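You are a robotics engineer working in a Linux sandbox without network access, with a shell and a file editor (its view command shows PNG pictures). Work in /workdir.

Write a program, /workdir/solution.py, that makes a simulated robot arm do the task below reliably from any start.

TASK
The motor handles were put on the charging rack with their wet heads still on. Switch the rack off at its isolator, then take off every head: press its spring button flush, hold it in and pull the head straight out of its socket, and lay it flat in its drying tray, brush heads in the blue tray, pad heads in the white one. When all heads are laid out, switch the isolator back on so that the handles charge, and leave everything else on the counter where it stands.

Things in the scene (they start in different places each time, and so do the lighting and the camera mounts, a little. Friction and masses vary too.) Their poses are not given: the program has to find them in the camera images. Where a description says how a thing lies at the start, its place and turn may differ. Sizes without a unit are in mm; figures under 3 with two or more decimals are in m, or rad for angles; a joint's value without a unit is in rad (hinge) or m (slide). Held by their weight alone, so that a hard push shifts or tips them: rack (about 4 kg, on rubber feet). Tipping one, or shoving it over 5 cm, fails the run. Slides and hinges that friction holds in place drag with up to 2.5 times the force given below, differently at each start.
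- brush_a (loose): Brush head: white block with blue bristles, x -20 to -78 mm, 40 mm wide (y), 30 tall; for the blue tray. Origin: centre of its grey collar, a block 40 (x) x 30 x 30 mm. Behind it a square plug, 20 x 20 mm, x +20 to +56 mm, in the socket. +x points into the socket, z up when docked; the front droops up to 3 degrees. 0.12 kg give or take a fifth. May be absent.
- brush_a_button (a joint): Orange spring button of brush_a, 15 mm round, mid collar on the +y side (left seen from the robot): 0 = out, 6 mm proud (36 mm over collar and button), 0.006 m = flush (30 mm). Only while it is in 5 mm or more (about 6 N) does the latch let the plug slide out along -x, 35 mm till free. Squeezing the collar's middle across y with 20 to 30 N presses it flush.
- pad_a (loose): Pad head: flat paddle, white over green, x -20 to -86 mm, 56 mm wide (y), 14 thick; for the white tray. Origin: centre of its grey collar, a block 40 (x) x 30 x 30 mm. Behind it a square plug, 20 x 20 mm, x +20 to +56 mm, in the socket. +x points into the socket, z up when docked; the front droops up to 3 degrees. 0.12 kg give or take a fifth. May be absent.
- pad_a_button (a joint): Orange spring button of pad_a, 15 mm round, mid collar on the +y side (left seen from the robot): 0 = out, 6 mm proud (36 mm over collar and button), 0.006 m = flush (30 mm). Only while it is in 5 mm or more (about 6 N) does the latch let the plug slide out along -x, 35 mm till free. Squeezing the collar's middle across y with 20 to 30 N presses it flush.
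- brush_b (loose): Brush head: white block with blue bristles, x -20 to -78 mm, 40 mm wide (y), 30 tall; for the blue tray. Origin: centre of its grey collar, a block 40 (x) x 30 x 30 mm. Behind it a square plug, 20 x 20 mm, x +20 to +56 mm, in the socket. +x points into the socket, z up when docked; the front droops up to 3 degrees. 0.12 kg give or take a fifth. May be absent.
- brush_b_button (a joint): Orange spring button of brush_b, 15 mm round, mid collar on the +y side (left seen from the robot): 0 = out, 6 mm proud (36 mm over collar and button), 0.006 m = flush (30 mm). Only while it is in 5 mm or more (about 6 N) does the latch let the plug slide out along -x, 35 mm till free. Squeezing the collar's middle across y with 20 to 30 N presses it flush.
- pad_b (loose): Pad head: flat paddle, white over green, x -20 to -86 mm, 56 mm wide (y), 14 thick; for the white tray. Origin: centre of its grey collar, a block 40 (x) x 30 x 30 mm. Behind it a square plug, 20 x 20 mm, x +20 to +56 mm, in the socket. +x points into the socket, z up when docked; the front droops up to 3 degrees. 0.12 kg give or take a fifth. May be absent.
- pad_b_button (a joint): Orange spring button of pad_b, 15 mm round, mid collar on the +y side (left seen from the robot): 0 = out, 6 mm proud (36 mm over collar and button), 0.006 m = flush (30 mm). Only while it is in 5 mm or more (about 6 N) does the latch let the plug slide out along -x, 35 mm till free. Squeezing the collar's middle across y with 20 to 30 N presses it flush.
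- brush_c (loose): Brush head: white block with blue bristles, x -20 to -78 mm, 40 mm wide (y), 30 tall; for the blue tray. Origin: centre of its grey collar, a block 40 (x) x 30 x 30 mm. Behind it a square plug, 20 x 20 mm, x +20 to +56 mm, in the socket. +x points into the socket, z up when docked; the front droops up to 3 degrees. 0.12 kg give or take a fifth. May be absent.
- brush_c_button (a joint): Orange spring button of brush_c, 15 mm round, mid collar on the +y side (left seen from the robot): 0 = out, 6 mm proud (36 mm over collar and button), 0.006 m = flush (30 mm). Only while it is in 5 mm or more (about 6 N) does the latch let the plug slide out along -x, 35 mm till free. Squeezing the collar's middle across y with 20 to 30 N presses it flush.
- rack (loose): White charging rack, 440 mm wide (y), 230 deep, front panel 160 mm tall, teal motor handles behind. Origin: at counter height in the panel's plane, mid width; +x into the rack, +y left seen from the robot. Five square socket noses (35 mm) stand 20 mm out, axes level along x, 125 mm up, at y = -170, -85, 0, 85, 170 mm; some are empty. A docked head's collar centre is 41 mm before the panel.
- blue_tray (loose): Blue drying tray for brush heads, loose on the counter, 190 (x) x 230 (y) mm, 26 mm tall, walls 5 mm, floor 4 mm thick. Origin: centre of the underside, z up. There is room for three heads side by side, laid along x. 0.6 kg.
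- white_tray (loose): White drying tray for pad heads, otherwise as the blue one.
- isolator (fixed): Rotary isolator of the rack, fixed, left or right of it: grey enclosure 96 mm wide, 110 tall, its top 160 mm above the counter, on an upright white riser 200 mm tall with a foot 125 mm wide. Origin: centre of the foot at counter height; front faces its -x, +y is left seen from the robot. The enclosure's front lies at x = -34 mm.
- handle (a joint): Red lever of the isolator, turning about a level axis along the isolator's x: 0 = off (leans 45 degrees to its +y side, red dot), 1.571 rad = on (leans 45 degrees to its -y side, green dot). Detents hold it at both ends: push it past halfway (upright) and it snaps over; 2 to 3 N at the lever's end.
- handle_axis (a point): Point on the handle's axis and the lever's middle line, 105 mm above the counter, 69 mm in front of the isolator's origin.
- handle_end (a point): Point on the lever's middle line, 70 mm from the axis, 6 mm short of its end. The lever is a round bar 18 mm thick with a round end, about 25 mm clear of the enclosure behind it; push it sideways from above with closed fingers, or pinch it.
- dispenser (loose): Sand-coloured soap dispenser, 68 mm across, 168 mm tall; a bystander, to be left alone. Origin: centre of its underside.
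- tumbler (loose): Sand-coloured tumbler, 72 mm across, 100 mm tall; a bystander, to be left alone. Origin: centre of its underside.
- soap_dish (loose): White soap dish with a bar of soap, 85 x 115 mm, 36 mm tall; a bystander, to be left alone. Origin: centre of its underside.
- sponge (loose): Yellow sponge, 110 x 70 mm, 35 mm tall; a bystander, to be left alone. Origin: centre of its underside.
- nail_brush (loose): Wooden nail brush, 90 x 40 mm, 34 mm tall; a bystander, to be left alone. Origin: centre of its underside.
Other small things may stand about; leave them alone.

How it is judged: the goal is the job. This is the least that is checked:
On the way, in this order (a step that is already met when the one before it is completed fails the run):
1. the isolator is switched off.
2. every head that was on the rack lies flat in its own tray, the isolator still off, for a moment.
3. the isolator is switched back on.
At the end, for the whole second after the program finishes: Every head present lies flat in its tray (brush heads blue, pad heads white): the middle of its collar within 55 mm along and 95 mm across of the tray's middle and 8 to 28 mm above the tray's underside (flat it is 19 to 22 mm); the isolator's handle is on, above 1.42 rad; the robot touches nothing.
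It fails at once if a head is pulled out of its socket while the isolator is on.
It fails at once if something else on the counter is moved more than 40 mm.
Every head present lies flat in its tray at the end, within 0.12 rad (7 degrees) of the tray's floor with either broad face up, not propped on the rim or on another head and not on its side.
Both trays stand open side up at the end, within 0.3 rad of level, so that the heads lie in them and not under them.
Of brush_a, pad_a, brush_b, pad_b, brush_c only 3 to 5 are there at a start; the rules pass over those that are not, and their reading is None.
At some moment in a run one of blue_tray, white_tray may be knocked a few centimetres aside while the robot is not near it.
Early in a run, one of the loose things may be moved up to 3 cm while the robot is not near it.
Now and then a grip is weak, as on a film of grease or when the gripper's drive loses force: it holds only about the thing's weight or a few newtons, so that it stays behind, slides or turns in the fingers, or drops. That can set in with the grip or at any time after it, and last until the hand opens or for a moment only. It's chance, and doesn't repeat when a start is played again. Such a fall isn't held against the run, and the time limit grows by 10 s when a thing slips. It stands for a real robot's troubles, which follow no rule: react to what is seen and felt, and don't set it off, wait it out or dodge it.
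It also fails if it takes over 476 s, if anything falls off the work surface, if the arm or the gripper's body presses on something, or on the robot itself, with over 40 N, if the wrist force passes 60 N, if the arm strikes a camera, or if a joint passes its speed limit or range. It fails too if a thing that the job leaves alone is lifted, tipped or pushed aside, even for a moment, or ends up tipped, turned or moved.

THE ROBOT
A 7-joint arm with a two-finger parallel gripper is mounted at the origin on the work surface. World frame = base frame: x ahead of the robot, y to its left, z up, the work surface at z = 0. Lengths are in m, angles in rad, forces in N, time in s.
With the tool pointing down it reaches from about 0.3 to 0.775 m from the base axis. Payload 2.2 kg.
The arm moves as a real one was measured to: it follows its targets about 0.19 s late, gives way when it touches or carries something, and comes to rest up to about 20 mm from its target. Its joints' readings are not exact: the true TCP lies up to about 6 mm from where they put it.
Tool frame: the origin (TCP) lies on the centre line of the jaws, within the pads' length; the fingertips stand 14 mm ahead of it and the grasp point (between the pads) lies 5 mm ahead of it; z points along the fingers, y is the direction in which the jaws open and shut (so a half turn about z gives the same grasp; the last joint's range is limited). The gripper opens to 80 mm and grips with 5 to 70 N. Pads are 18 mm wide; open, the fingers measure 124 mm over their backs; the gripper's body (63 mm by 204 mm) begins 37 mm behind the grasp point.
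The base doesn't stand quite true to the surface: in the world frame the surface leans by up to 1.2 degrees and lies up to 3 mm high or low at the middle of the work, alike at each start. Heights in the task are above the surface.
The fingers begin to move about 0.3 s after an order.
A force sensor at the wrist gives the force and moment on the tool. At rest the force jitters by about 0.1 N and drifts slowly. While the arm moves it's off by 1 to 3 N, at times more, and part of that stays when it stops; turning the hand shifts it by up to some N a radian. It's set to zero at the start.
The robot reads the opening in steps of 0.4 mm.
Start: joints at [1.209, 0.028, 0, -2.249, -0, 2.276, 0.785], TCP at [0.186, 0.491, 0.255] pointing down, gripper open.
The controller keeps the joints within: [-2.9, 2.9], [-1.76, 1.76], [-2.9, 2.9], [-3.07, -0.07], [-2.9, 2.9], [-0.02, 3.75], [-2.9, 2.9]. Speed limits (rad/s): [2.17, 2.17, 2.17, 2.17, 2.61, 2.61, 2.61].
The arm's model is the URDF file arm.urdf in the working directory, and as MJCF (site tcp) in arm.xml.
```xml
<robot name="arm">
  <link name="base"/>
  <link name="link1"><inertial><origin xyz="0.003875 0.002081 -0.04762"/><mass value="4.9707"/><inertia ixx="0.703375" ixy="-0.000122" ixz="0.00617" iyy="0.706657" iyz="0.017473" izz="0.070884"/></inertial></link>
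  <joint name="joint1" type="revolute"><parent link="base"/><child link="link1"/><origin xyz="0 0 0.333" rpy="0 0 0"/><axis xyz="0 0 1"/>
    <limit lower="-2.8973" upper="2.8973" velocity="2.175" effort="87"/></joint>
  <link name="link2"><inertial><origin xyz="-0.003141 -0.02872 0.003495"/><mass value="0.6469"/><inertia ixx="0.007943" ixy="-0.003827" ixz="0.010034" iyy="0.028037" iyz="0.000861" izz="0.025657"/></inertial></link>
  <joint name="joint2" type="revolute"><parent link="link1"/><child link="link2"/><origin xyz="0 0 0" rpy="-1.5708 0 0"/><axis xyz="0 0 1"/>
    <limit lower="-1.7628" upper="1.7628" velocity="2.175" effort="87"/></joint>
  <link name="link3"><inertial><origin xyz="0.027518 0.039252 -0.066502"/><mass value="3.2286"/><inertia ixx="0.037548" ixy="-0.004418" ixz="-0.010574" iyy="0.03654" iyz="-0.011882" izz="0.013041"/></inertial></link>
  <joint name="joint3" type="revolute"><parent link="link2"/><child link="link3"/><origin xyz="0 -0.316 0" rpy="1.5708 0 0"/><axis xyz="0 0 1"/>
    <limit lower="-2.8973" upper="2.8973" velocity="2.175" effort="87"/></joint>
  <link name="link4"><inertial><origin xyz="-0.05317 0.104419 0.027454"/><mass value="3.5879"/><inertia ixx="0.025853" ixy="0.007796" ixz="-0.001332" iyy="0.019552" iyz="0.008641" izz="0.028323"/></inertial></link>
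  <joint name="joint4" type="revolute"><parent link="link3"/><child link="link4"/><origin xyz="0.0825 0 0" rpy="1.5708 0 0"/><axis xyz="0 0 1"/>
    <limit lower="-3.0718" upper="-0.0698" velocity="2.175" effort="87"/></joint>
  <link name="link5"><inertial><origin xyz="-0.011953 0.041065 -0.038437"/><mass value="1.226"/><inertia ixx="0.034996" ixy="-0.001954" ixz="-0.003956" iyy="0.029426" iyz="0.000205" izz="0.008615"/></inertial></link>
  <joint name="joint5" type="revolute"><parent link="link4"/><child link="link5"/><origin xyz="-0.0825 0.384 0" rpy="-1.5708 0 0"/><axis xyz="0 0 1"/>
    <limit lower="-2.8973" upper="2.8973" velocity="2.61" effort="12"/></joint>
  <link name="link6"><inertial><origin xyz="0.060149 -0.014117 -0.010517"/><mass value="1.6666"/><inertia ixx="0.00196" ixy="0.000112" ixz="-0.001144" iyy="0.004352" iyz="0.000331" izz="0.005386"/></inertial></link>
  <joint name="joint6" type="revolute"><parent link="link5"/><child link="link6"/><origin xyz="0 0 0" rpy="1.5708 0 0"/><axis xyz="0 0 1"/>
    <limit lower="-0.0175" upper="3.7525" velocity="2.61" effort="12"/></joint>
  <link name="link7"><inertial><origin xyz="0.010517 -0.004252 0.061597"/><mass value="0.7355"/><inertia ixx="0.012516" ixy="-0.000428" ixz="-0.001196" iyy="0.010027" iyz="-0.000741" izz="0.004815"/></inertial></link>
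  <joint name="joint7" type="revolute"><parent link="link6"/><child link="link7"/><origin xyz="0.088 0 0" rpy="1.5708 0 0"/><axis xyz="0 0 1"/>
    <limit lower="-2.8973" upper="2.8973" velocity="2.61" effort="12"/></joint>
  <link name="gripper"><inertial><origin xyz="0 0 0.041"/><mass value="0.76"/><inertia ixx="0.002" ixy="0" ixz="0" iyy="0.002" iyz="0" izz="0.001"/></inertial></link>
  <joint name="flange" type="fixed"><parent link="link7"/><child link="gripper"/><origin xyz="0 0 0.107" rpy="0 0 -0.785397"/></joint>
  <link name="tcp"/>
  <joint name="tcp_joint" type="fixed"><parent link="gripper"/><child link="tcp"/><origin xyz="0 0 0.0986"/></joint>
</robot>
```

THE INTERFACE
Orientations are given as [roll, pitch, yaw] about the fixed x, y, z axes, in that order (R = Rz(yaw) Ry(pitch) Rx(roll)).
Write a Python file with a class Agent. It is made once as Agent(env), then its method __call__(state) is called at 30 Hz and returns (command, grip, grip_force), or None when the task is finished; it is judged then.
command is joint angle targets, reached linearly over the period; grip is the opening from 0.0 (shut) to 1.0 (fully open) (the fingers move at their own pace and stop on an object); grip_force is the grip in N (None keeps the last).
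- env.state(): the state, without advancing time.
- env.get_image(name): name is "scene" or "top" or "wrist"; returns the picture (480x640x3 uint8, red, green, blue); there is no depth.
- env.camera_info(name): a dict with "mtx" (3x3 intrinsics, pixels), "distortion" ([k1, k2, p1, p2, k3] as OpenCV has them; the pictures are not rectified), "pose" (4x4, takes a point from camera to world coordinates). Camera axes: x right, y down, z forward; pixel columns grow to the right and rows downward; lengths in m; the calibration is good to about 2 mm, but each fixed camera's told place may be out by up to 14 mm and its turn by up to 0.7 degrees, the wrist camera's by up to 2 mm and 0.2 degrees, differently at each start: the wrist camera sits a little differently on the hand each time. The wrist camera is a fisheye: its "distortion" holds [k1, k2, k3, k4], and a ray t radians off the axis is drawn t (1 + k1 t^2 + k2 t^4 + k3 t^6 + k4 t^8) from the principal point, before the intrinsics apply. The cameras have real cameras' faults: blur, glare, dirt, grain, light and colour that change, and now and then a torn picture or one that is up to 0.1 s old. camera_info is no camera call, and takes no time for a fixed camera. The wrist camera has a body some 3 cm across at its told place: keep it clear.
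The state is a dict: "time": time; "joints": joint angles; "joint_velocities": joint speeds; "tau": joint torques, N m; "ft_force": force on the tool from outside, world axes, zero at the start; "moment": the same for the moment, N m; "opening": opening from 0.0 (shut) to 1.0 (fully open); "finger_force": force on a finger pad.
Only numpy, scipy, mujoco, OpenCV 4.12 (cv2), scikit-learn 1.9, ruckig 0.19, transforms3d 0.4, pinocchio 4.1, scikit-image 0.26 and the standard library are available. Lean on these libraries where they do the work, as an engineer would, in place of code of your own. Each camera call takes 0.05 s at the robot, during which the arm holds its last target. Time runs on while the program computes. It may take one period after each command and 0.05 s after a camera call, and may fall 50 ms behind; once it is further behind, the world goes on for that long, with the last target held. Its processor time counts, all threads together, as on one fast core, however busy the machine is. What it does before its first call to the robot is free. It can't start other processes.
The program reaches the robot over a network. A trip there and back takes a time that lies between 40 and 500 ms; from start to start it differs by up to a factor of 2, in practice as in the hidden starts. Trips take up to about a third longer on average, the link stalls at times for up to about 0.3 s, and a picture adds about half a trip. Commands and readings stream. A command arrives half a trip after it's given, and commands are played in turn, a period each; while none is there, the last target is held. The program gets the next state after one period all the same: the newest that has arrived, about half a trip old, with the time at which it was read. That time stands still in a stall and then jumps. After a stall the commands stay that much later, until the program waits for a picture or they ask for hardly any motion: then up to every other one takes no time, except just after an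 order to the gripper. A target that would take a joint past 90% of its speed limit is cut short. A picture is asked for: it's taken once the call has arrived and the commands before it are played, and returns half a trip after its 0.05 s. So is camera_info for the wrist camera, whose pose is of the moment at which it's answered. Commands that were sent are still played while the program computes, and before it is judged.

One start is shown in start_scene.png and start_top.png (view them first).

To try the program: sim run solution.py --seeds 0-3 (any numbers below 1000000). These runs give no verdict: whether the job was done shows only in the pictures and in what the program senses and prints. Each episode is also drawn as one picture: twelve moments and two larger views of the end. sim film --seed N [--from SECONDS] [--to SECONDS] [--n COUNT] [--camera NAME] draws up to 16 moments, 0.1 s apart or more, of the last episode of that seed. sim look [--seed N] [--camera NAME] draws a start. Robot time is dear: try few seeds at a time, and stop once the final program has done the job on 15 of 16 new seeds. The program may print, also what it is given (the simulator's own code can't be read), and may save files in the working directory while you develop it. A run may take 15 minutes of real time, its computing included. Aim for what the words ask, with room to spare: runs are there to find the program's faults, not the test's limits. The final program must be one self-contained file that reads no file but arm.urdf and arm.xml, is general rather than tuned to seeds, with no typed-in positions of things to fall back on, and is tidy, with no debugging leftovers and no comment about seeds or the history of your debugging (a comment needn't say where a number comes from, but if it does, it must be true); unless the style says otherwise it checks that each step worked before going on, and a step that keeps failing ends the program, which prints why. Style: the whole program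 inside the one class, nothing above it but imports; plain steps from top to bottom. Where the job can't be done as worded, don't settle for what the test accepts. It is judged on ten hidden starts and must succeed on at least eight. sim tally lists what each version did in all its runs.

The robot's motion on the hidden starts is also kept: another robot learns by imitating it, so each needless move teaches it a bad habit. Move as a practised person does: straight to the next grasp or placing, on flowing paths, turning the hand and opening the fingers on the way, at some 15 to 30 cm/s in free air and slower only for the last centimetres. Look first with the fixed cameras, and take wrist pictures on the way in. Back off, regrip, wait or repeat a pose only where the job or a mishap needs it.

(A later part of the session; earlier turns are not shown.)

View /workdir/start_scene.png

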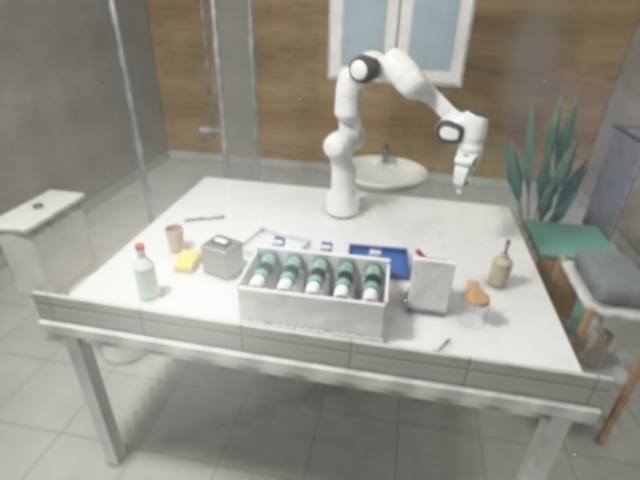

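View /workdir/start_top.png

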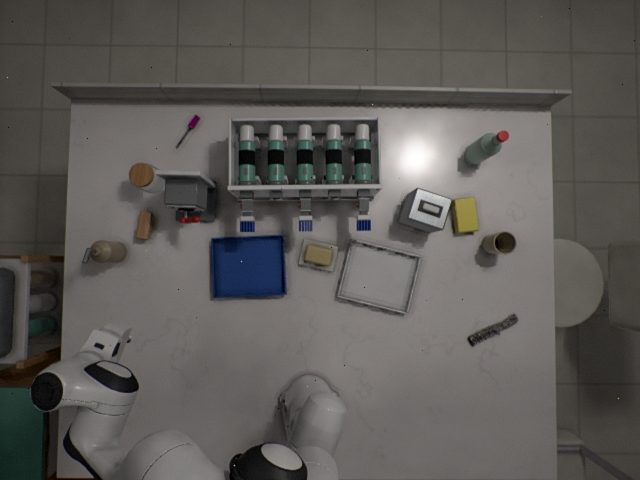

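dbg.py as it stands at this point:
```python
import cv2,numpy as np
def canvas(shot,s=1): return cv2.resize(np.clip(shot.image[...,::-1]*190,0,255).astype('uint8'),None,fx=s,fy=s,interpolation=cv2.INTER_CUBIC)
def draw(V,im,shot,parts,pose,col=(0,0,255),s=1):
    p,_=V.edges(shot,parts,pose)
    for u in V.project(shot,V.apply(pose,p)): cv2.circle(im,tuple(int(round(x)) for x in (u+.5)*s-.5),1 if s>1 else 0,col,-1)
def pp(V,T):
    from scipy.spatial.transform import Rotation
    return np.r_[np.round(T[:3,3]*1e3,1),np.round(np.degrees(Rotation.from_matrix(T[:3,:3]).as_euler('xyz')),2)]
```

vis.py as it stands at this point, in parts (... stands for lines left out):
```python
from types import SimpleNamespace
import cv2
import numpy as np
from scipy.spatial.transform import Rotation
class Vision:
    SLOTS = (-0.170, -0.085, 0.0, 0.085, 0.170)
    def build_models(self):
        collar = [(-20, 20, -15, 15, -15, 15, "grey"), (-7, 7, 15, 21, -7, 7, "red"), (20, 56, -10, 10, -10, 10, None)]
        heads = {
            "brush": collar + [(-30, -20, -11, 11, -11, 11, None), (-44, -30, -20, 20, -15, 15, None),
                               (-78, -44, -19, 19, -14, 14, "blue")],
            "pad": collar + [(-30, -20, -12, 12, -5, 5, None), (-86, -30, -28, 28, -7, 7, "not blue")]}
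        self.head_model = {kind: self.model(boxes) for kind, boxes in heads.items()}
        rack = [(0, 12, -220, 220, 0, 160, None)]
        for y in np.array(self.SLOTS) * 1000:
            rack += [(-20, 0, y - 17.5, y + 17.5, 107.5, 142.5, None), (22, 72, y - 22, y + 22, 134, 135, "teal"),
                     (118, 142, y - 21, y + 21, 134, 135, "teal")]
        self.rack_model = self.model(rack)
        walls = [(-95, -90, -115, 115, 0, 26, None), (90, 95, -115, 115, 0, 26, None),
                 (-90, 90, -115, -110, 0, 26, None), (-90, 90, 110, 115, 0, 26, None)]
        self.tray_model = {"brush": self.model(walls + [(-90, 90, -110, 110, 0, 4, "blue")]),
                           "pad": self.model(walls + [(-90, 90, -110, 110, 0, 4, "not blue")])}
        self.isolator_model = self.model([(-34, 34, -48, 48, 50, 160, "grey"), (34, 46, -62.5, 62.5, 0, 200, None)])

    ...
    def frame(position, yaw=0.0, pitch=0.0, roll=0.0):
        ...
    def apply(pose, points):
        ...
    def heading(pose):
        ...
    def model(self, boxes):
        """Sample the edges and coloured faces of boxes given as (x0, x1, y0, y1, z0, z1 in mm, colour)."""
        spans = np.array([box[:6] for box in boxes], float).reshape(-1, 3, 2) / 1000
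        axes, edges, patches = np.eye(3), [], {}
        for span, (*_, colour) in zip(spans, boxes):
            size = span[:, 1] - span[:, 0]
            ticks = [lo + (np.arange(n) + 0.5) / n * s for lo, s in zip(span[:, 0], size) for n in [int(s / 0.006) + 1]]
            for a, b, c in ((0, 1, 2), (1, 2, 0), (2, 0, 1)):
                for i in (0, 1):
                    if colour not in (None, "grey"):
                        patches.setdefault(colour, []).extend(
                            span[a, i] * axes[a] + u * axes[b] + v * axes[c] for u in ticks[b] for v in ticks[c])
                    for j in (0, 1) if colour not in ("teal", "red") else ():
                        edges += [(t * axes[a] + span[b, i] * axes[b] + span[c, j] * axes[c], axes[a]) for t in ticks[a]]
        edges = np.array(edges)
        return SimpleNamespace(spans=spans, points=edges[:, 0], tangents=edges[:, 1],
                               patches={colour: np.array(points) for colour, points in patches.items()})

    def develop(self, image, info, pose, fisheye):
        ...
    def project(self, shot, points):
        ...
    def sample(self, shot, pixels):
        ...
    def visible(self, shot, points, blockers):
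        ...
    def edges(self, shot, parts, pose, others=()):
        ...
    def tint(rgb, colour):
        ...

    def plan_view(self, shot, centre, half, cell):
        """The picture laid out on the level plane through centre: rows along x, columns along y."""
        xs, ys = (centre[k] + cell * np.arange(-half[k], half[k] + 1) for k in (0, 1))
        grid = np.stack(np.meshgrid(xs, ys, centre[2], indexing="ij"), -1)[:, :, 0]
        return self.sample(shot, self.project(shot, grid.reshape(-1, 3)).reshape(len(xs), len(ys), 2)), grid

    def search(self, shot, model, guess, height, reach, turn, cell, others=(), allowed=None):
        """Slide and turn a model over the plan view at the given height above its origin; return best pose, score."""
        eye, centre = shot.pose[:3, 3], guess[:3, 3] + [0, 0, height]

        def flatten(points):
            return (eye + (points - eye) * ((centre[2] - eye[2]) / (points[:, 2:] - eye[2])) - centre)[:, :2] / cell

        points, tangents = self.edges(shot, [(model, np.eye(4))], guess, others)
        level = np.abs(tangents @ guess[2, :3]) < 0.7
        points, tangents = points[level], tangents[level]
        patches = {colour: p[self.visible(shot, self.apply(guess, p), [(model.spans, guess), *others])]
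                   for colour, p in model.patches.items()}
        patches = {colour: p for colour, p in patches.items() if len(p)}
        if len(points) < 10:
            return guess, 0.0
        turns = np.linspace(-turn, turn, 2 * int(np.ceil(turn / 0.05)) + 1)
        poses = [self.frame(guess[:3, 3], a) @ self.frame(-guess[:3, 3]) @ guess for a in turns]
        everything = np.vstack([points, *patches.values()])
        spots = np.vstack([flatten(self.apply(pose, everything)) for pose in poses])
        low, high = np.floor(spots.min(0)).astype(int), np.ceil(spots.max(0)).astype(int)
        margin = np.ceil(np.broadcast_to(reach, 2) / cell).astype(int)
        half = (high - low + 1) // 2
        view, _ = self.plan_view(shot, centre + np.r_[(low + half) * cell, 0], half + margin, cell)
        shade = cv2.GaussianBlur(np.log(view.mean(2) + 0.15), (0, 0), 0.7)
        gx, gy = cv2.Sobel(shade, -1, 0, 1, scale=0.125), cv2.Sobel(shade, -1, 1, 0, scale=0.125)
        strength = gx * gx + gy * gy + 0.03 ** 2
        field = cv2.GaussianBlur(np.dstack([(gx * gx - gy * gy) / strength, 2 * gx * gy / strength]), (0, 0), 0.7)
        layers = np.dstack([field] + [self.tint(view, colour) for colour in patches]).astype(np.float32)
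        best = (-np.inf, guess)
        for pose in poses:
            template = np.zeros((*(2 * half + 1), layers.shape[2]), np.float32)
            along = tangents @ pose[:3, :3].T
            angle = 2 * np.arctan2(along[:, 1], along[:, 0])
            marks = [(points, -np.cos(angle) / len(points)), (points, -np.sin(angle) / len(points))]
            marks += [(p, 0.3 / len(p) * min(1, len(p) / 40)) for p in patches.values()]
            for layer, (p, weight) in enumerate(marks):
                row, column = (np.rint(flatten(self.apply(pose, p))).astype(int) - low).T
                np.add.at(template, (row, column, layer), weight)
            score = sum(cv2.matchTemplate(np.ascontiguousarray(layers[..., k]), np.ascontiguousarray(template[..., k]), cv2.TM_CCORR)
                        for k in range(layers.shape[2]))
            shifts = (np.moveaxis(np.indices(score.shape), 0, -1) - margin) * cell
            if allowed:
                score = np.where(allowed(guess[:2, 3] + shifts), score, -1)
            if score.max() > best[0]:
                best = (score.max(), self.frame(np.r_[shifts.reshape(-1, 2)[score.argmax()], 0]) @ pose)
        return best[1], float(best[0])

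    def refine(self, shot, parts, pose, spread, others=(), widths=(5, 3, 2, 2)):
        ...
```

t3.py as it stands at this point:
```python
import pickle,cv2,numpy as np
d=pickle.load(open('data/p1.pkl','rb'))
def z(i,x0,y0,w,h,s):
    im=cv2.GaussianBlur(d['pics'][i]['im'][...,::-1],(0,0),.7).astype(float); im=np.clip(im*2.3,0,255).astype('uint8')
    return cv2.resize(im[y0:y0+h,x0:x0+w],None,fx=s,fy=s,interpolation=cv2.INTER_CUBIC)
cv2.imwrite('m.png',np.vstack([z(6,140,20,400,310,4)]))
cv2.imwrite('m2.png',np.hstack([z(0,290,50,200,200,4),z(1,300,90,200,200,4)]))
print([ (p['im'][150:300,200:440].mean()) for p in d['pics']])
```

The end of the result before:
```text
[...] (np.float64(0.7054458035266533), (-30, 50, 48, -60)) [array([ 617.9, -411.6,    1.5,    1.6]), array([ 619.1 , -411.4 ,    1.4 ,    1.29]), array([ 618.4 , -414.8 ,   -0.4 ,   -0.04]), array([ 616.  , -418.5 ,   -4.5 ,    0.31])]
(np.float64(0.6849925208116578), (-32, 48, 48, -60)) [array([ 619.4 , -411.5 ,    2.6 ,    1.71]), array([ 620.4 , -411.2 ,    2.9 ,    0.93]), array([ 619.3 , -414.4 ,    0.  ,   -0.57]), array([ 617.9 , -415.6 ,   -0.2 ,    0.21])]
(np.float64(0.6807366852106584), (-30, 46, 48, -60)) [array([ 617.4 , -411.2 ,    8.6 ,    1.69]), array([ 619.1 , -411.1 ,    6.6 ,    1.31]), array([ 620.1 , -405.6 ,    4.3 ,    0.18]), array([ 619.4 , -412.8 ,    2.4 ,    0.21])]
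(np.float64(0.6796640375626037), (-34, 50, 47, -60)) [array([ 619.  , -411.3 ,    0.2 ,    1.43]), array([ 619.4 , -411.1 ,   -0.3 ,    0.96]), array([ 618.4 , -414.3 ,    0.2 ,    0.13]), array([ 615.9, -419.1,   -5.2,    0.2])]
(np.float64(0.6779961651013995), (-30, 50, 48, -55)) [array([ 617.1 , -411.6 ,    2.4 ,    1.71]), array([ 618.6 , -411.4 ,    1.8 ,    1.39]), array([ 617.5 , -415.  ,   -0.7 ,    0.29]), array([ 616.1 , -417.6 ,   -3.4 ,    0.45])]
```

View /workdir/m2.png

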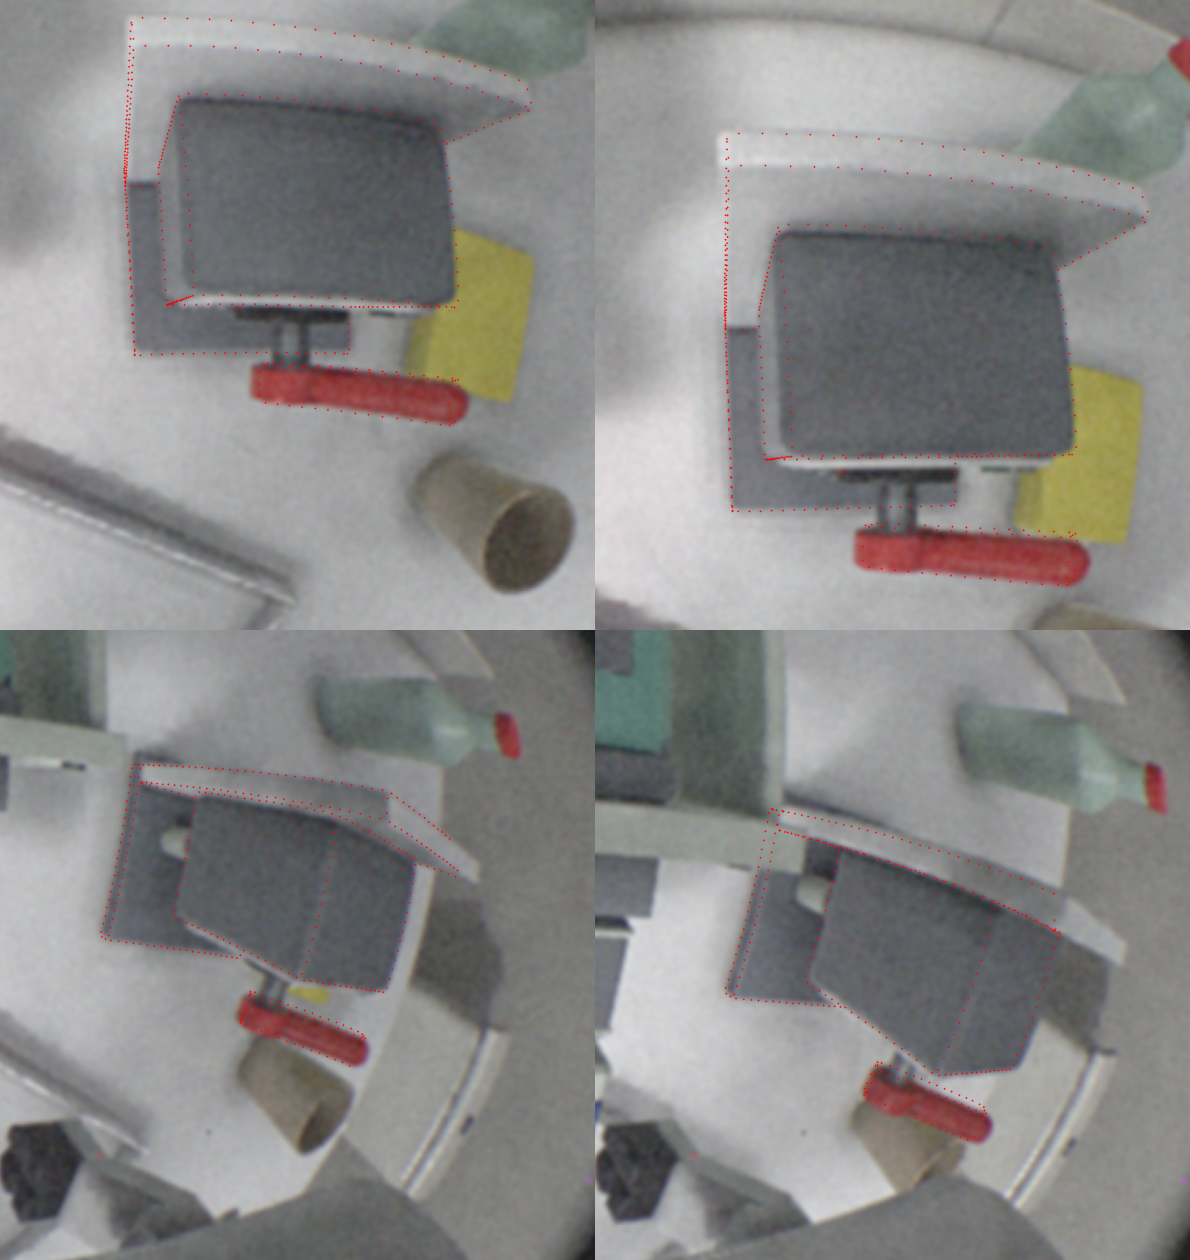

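```bash
cd /workdir; python - <<'E'
s=open('vis.py').read()
s=s.replace('''self.isolator_model = self.model([(-34, 34, -48, 48, 50, 160, "grey"), (34, 46, -62.5, 62.5, 0, 200, None)])''',
'''self.isolator_model = self.model([(-30, 50, -47.5, 47.5, 50, 160, None), (50, 62, -64, 64, 10, 200, None),
                                          (-60, 62, -62.5, 62.5, 0, 10, None)])
        self.lever_model = self.model([(-9, 9, -7, 7, -12, 70, "red")])''')
s=s.replace('(-20, 20, -15, 15, -15, 15, "grey")','(-20, 20, -15, 15, -15, 15, None)').replace('if colour not in (None, "grey"):','if colour:').replace('if colour not in ("teal", "red") else ()','if colour != "teal" else ()')
s=s.replace('def search(self, shot, model, guess','def search(self, shot, parts, guess').replace('self.edges(shot, [(model, np.eye(4))], guess, others)','self.edges(shot, parts, guess, others)')
s=s.replace('''        patches = {colour: p[self.visible(shot, self.apply(guess, p), [(model.spans, guess), *others])]
                   for colour, p in model.patches.items()}
''','''        solids = [(model.spans, guess @ offset) for model, offset in parts] + list(others)
        patches = {colour: self.apply(offset, p) for model, offset in parts for colour, p in model.patches.items()}
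        patches = {colour: p[self.visible(shot, self.apply(guess, p), solids)] for colour, p in patches.items()}
''')
s+='''
    def isolator_parts(self, on):
        return [(self.isolator_model, np.eye(4)), (self.lever_model, self.frame([-0.069, 0, 0.105], roll=np.pi / 4 * (1 if on else -1)))]

    def docked(self, slot):
        return self.frame([-0.041, self.SLOTS[slot], 0.122], pitch=-0.03)

    def blobs(self, shot, colour, height):
        view, grid = self.plan_view(shot, np.array([0.55, 0, height]), (100, 170), 0.004)
        count, labels = cv2.connectedComponents((self.tint(view, colour) > 0.5).astype(np.uint8))
        return [grid[labels == k] for k in np.flatnonzero(np.bincount(labels.ravel()) > 8) if k]

    def survey(self, shot):
        I=np.eye(4); sc=[]
        teal = np.vstack(self.blobs(shot, "teal", 0.135))
        guess = self.frame(np.median(teal, axis=0) * [1, 1, 0] - [0.06, 0, 0])
        rack, score = self.search(shot, [(self.rack_model, I)], guess, 0.14, (0.06, 0.12), 0.3, 0.004); sc.append(score)
        rack, q = self.refine(shot, [(self.rack_model, I)], rack, [.01, .01, .001, .001, .001, .05], widths=(2, 2, 2)); sc.append(q)
        found = [self.search(shot, self.isolator_parts(True), self.frame(b.mean(0) * [1, 1, 0] + [0.069, 0.02, 0]), 0.15, 0.03, 0.35, 0.003)
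                 for b in self.blobs(shot, "red", 0.135) if np.ptp(b[:, 1]) > 0.035]
        isolator, score = max(found, key=lambda f: f[1]); sc += [score, len(found)]
        trays = {}
        for kind, model in self.tray_model.items():
            def allowed(xy):
                ok = (xy - rack[:2, 3]) @ rack[:2, 0] < -0.1
                for other in trays.values():
                    ok &= np.linalg.norm(xy - other[:2, 3], axis=-1) > 0.18
                return ok
            trays[kind], score = self.search(shot, [(model, I)], self.frame([0.4, 0, 0]), 0.02, (0.2, 0.5), 0.8, 0.004, allowed=allowed); sc.append(score)
        hs = [[self.search(shot, [(m, I)], rack @ self.docked(k), 0.012, 0.005, 0, 0.0025, [(self.rack_model.spans, rack)])[1] for m in self.head_model.values()] for k in range(5)]
        return rack, isolator, trays, sc, np.array(hs)
'''
open('vis.py','w').write(s)
E
cat > t8.py <<'E'
import pickle,time,glob
from vis import *; from dbg import *
np.set_printoptions(precision=2,suppress=True,linewidth=200)
V=Vision();V.build_models(); I=np.eye(4); info=pickle.load(open('data/p1.pkl','rb'))['ti']
ims=[];out={}
for n in range(2,48):
    im=cv2.imread(f'looks/top_{n}.png')[...,::-1]; s=V.develop(im,info,info['pose'],False); t=time.time()
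    rack,iso,tr,sc,hs=V.survey(s); out[n]=(rack,iso,tr,hs)
    print(n,np.array(sc),hs.ravel(),round(time.time()-t,2))
    c=canvas(s);draw(V,c,s,[(V.rack_model,I)],rack);draw(V,c,s,V.isolator_parts(True),iso,(0,255,0))
    for k in tr: draw(V,c,s,[(V.tray_model[k],I)],tr[k],(0,255,255) if k=='brush' else (255,0,255))
    c=c[90:370,70:570].copy();cv2.putText(c,str(n),(5,270),0,.7,(0,0,255),2);ims.append(c)
ims+=[ims[0]*0]*2
for j in range(2): cv2.imwrite(f'm{j}.png',np.vstack([np.hstack(ims[j*24+i:j*24+i+4]) for i in range(0,24,4)]))
pickle.dump(out,open('data/lay.pkl','wb'))
E
OMP_NUM_THREADS=1 python t8.py
```

View /workdir/m0.png

View /workdir/m1.png

```text
2 [0.78 0.83 0.77 1.   1.   0.44] [0.27 0.38 0.65 0.17 0.33 0.49 0.58 0.11 0.63 0.12] 0.8
3 [0.74 0.83 0.73 1.   0.81 0.62] [0.73 0.18 0.63 0.1  0.71 0.1  0.37 0.5  0.3  0.41] 0.79
4 [0.63 0.7  0.82 2.   1.12 0.64] [0.6  0.25 0.61 0.21 0.3  0.39 0.32 0.38 0.67 0.1 ] 0.99
5 [0.75 0.87 0.64 1.   0.97 0.63] [0.65 0.2  0.62 0.17 0.59 0.18 0.28 0.41 0.29 0.41] 0.79
6 [0.71 0.88 0.8  2.   1.02 0.66] [ 0.69  0.2  -0.03 -0.04  0.64  0.13  0.67  0.21  0.03  0.03] 0.99
7 [0.83 0.84 0.85 2.   1.01 0.65] [0.   0.02 0.71 0.19 0.28 0.56 0.53 0.11 0.7  0.12] 1.0
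8 [0.68 0.79 0.78 1.   1.03 0.57] [ 0.66  0.18  0.2   0.34  0.72  0.15  0.25  0.39 -0.01 -0.01] 0.78
9 [0.7  0.9  0.66 1.   1.07 0.53] [ 0.25  0.3   0.18  0.12  0.5   0.13  0.6   0.11 -0.01 -0.02] 0.76
10 [0.65 0.7  0.72 1.   1.01 0.45] [ 0.28  0.33 -0.    0.02  0.55  0.18  0.03  0.05  0.23  0.43] 0.75
11 [0.57 0.62 0.6  1.   1.08 0.54] [0.15 0.21 0.5  0.11 0.43 0.11 0.46 0.09 0.06 0.12] 0.77
12 [0.8  0.85 0.74 1.   0.95 0.69] [0.02 0.02 0.3  0.38 0.6  0.16 0.62 0.06 0.25 0.41] 0.77
13 [0.66 0.88 0.57 2.   1.07 0.71] [0.64 0.18 0.27 0.37 0.24 0.21 0.63 0.16 0.03 0.02] 0.93
14 [0.64 0.85 0.75 2.   0.97 0.68] [ 0.77  0.05  0.2  -0.25 -0.01 -0.06  0.37  0.57  0.66  0.15] 0.98
15 [0.68 0.82 0.71 1.   1.08 0.7 ] [0.66 0.2  0.57 0.12 0.06 0.03 0.01 0.03 0.68 0.16] 0.8
16 [0.7  0.89 0.65 1.   0.84 0.59] [0.65 0.18 0.29 0.4  0.62 0.16 0.64 0.14 0.27 0.34] 0.76
17 [0.7  0.89 0.76 2.   1.02 0.67] [0.69 0.21 0.04 0.01 0.69 0.13 0.18 0.32 0.31 0.38] 0.94
18 [0.61 0.82 0.67 1.   1.02 0.69] [0.23 0.33 0.51 0.2  0.56 0.11 0.25 0.32 0.61 0.29] 0.75
19 [0.71 0.89 0.73 1.   1.07 0.49] [0.64 0.17 0.29 0.45 0.67 0.24 0.08 0.1  0.31 0.38] 0.75
20 [0.71 0.84 0.74 1.   1.04 0.6 ] [ 0.3   0.42  0.56  0.08  0.53 -0.03  0.63  0.11  0.24  0.32] 0.76
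21 [0.76 0.81 0.93 2.   1.02 0.65] [ 0.7   0.16  0.66  0.16 -0.06 -0.08 -0.04 -0.03  0.66  0.17] 0.94
22 [0.73 0.7  0.82 2.   0.91 0.61] [0.72 0.14 0.26 0.57 0.72 0.19 0.23 0.52 0.74 0.21] 0.93
23 [0.62 0.87 0.74 1.   1.02 0.54] [0.28 0.39 0.35 0.49 0.65 0.19 0.63 0.2  0.63 0.09] 0.75
24 [0.73 0.84 0.81 1.   0.88 0.44] [0.73 0.2  0.61 0.23 0.26 0.44 0.27 0.44 0.79 0.03] 0.75
25 [0.74 0.86 0.7  1.   0.98 0.67] [0.03 0.   0.35 0.49 0.59 0.18 0.67 0.1  0.17 0.04] 0.74
26 [0.68 0.88 0.74 2.   1.07 0.45] [0.02 0.01 0.3  0.36 0.25 0.35 0.57 0.18 0.63 0.11] 0.98
27 [0.72 0.86 0.83 1.   1.04 0.64] [ 0.75  0.23  0.75  0.18 -0.01 -0.    0.71  0.17 -0.    0.01] 0.76
28 [0.8  0.88 0.76 1.   0.96 0.72] [0.67 0.15 0.71 0.18 0.37 0.52 0.38 0.6  0.71 0.13] 0.77
29 [0.7  0.85 0.89 2.   1.04 0.7 ] [0.7  0.1  0.71 0.16 0.3  0.48 0.02 0.04 0.03 0.03] 0.98
30 [0.71 0.87 0.75 1.   1.03 0.5 ] [0.29 0.43 0.   0.08 0.63 0.2  0.2  0.45 0.66 0.17] 0.77
31 [0.67 0.79 0.74 1.   1.02 0.66] [0.62 0.22 0.61 0.16 0.26 0.37 0.59 0.12 0.25 0.36] 0.78
32 [0.7  0.69 0.58 2.   0.87 0.47] [0.21 0.33 0.62 0.16 0.15 0.2  0.59 0.16 0.03 0.02] 0.95
33 [0.77 0.83 0.78 2.   1.02 0.54] [0.19 0.51 0.56 0.18 0.05 0.03 0.62 0.09 0.67 0.23] 0.96
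34 [0.77 0.87 0.8  1.   1.03 0.67] [0.66 0.21 0.73 0.24 0.33 0.51 0.7  0.09 0.35 0.5 ] 0.77
35 [0.72 0.81 0.87 2.   1.04 0.62] [ 0.31 -0.15  0.69  0.25 -0.02 -0.03  0.6   0.12  0.67  0.17] 0.96
36 [0.75 0.9  0.78 1.   1.01 0.59] [0.66 0.14 0.31 0.5  0.67 0.16 0.04 0.05 0.05 0.09] 0.76
37 [0.76 0.91 0.66 1.   0.89 0.47] [0.62 0.03 0.2  0.4  0.21 0.32 0.02 0.01 0.02 0.02] 0.76
38 [0.85 0.91 0.73 1.   1.01 0.24] [ 0.01 -0.01  0.    0.01  0.22  0.47  0.7   0.07  0.31  0.5 ] 0.77
39 [0.69 0.83 0.68 1.   0.91 0.62] [0.48 0.16 0.26 0.4  0.37 0.12 0.09 0.12 0.09 0.15] 0.76
40 [0.73 0.9  0.78 2.   1.03 0.6 ] [0.31 0.44 0.67 0.15 0.08 0.05 0.7  0.18 0.12 0.11] 0.94
41 [0.67 0.78 0.8  1.   0.98 0.51] [ 0.64  0.11  0.   -0.03  0.28  0.5   0.63  0.12  0.32  0.53] 0.75
42 [0.76 0.66 0.78 1.   0.95 0.67] [0.58 0.21 0.72 0.23 0.28 0.59 0.32 0.59 0.78 0.17] 0.75
43 [0.73 0.83 0.79 2.   1.02 0.49] [0.25 0.41 0.02 0.01 0.1  0.04 0.3  0.39 0.73 0.2 ] 0.93
44 [0.65 0.83 0.76 1.   0.94 0.71] [-0.   -0.02  0.01 -0.01  0.63  0.13  0.73  0.13  0.29  0.41] 0.75
45 [0.71 0.83 0.85 1.   1.05 0.44] [-0.05 -0.05  0.67  0.19  0.23  0.32  0.21  0.32 -0.02 -0.  ] 0.75
46 [0.71 0.82 0.81 1.   1.02 0.49] [0.24 0.47 0.65 0.13 0.67 0.15 0.23 0.33 0.76 0.16] 0.74
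47 [0.69 0.85 0.73 2.   1.   0.56] [ 0.31  0.55  0.29  0.49 -0.03 -0.06  0.66  0.09  0.75  0.17] 0.98
```

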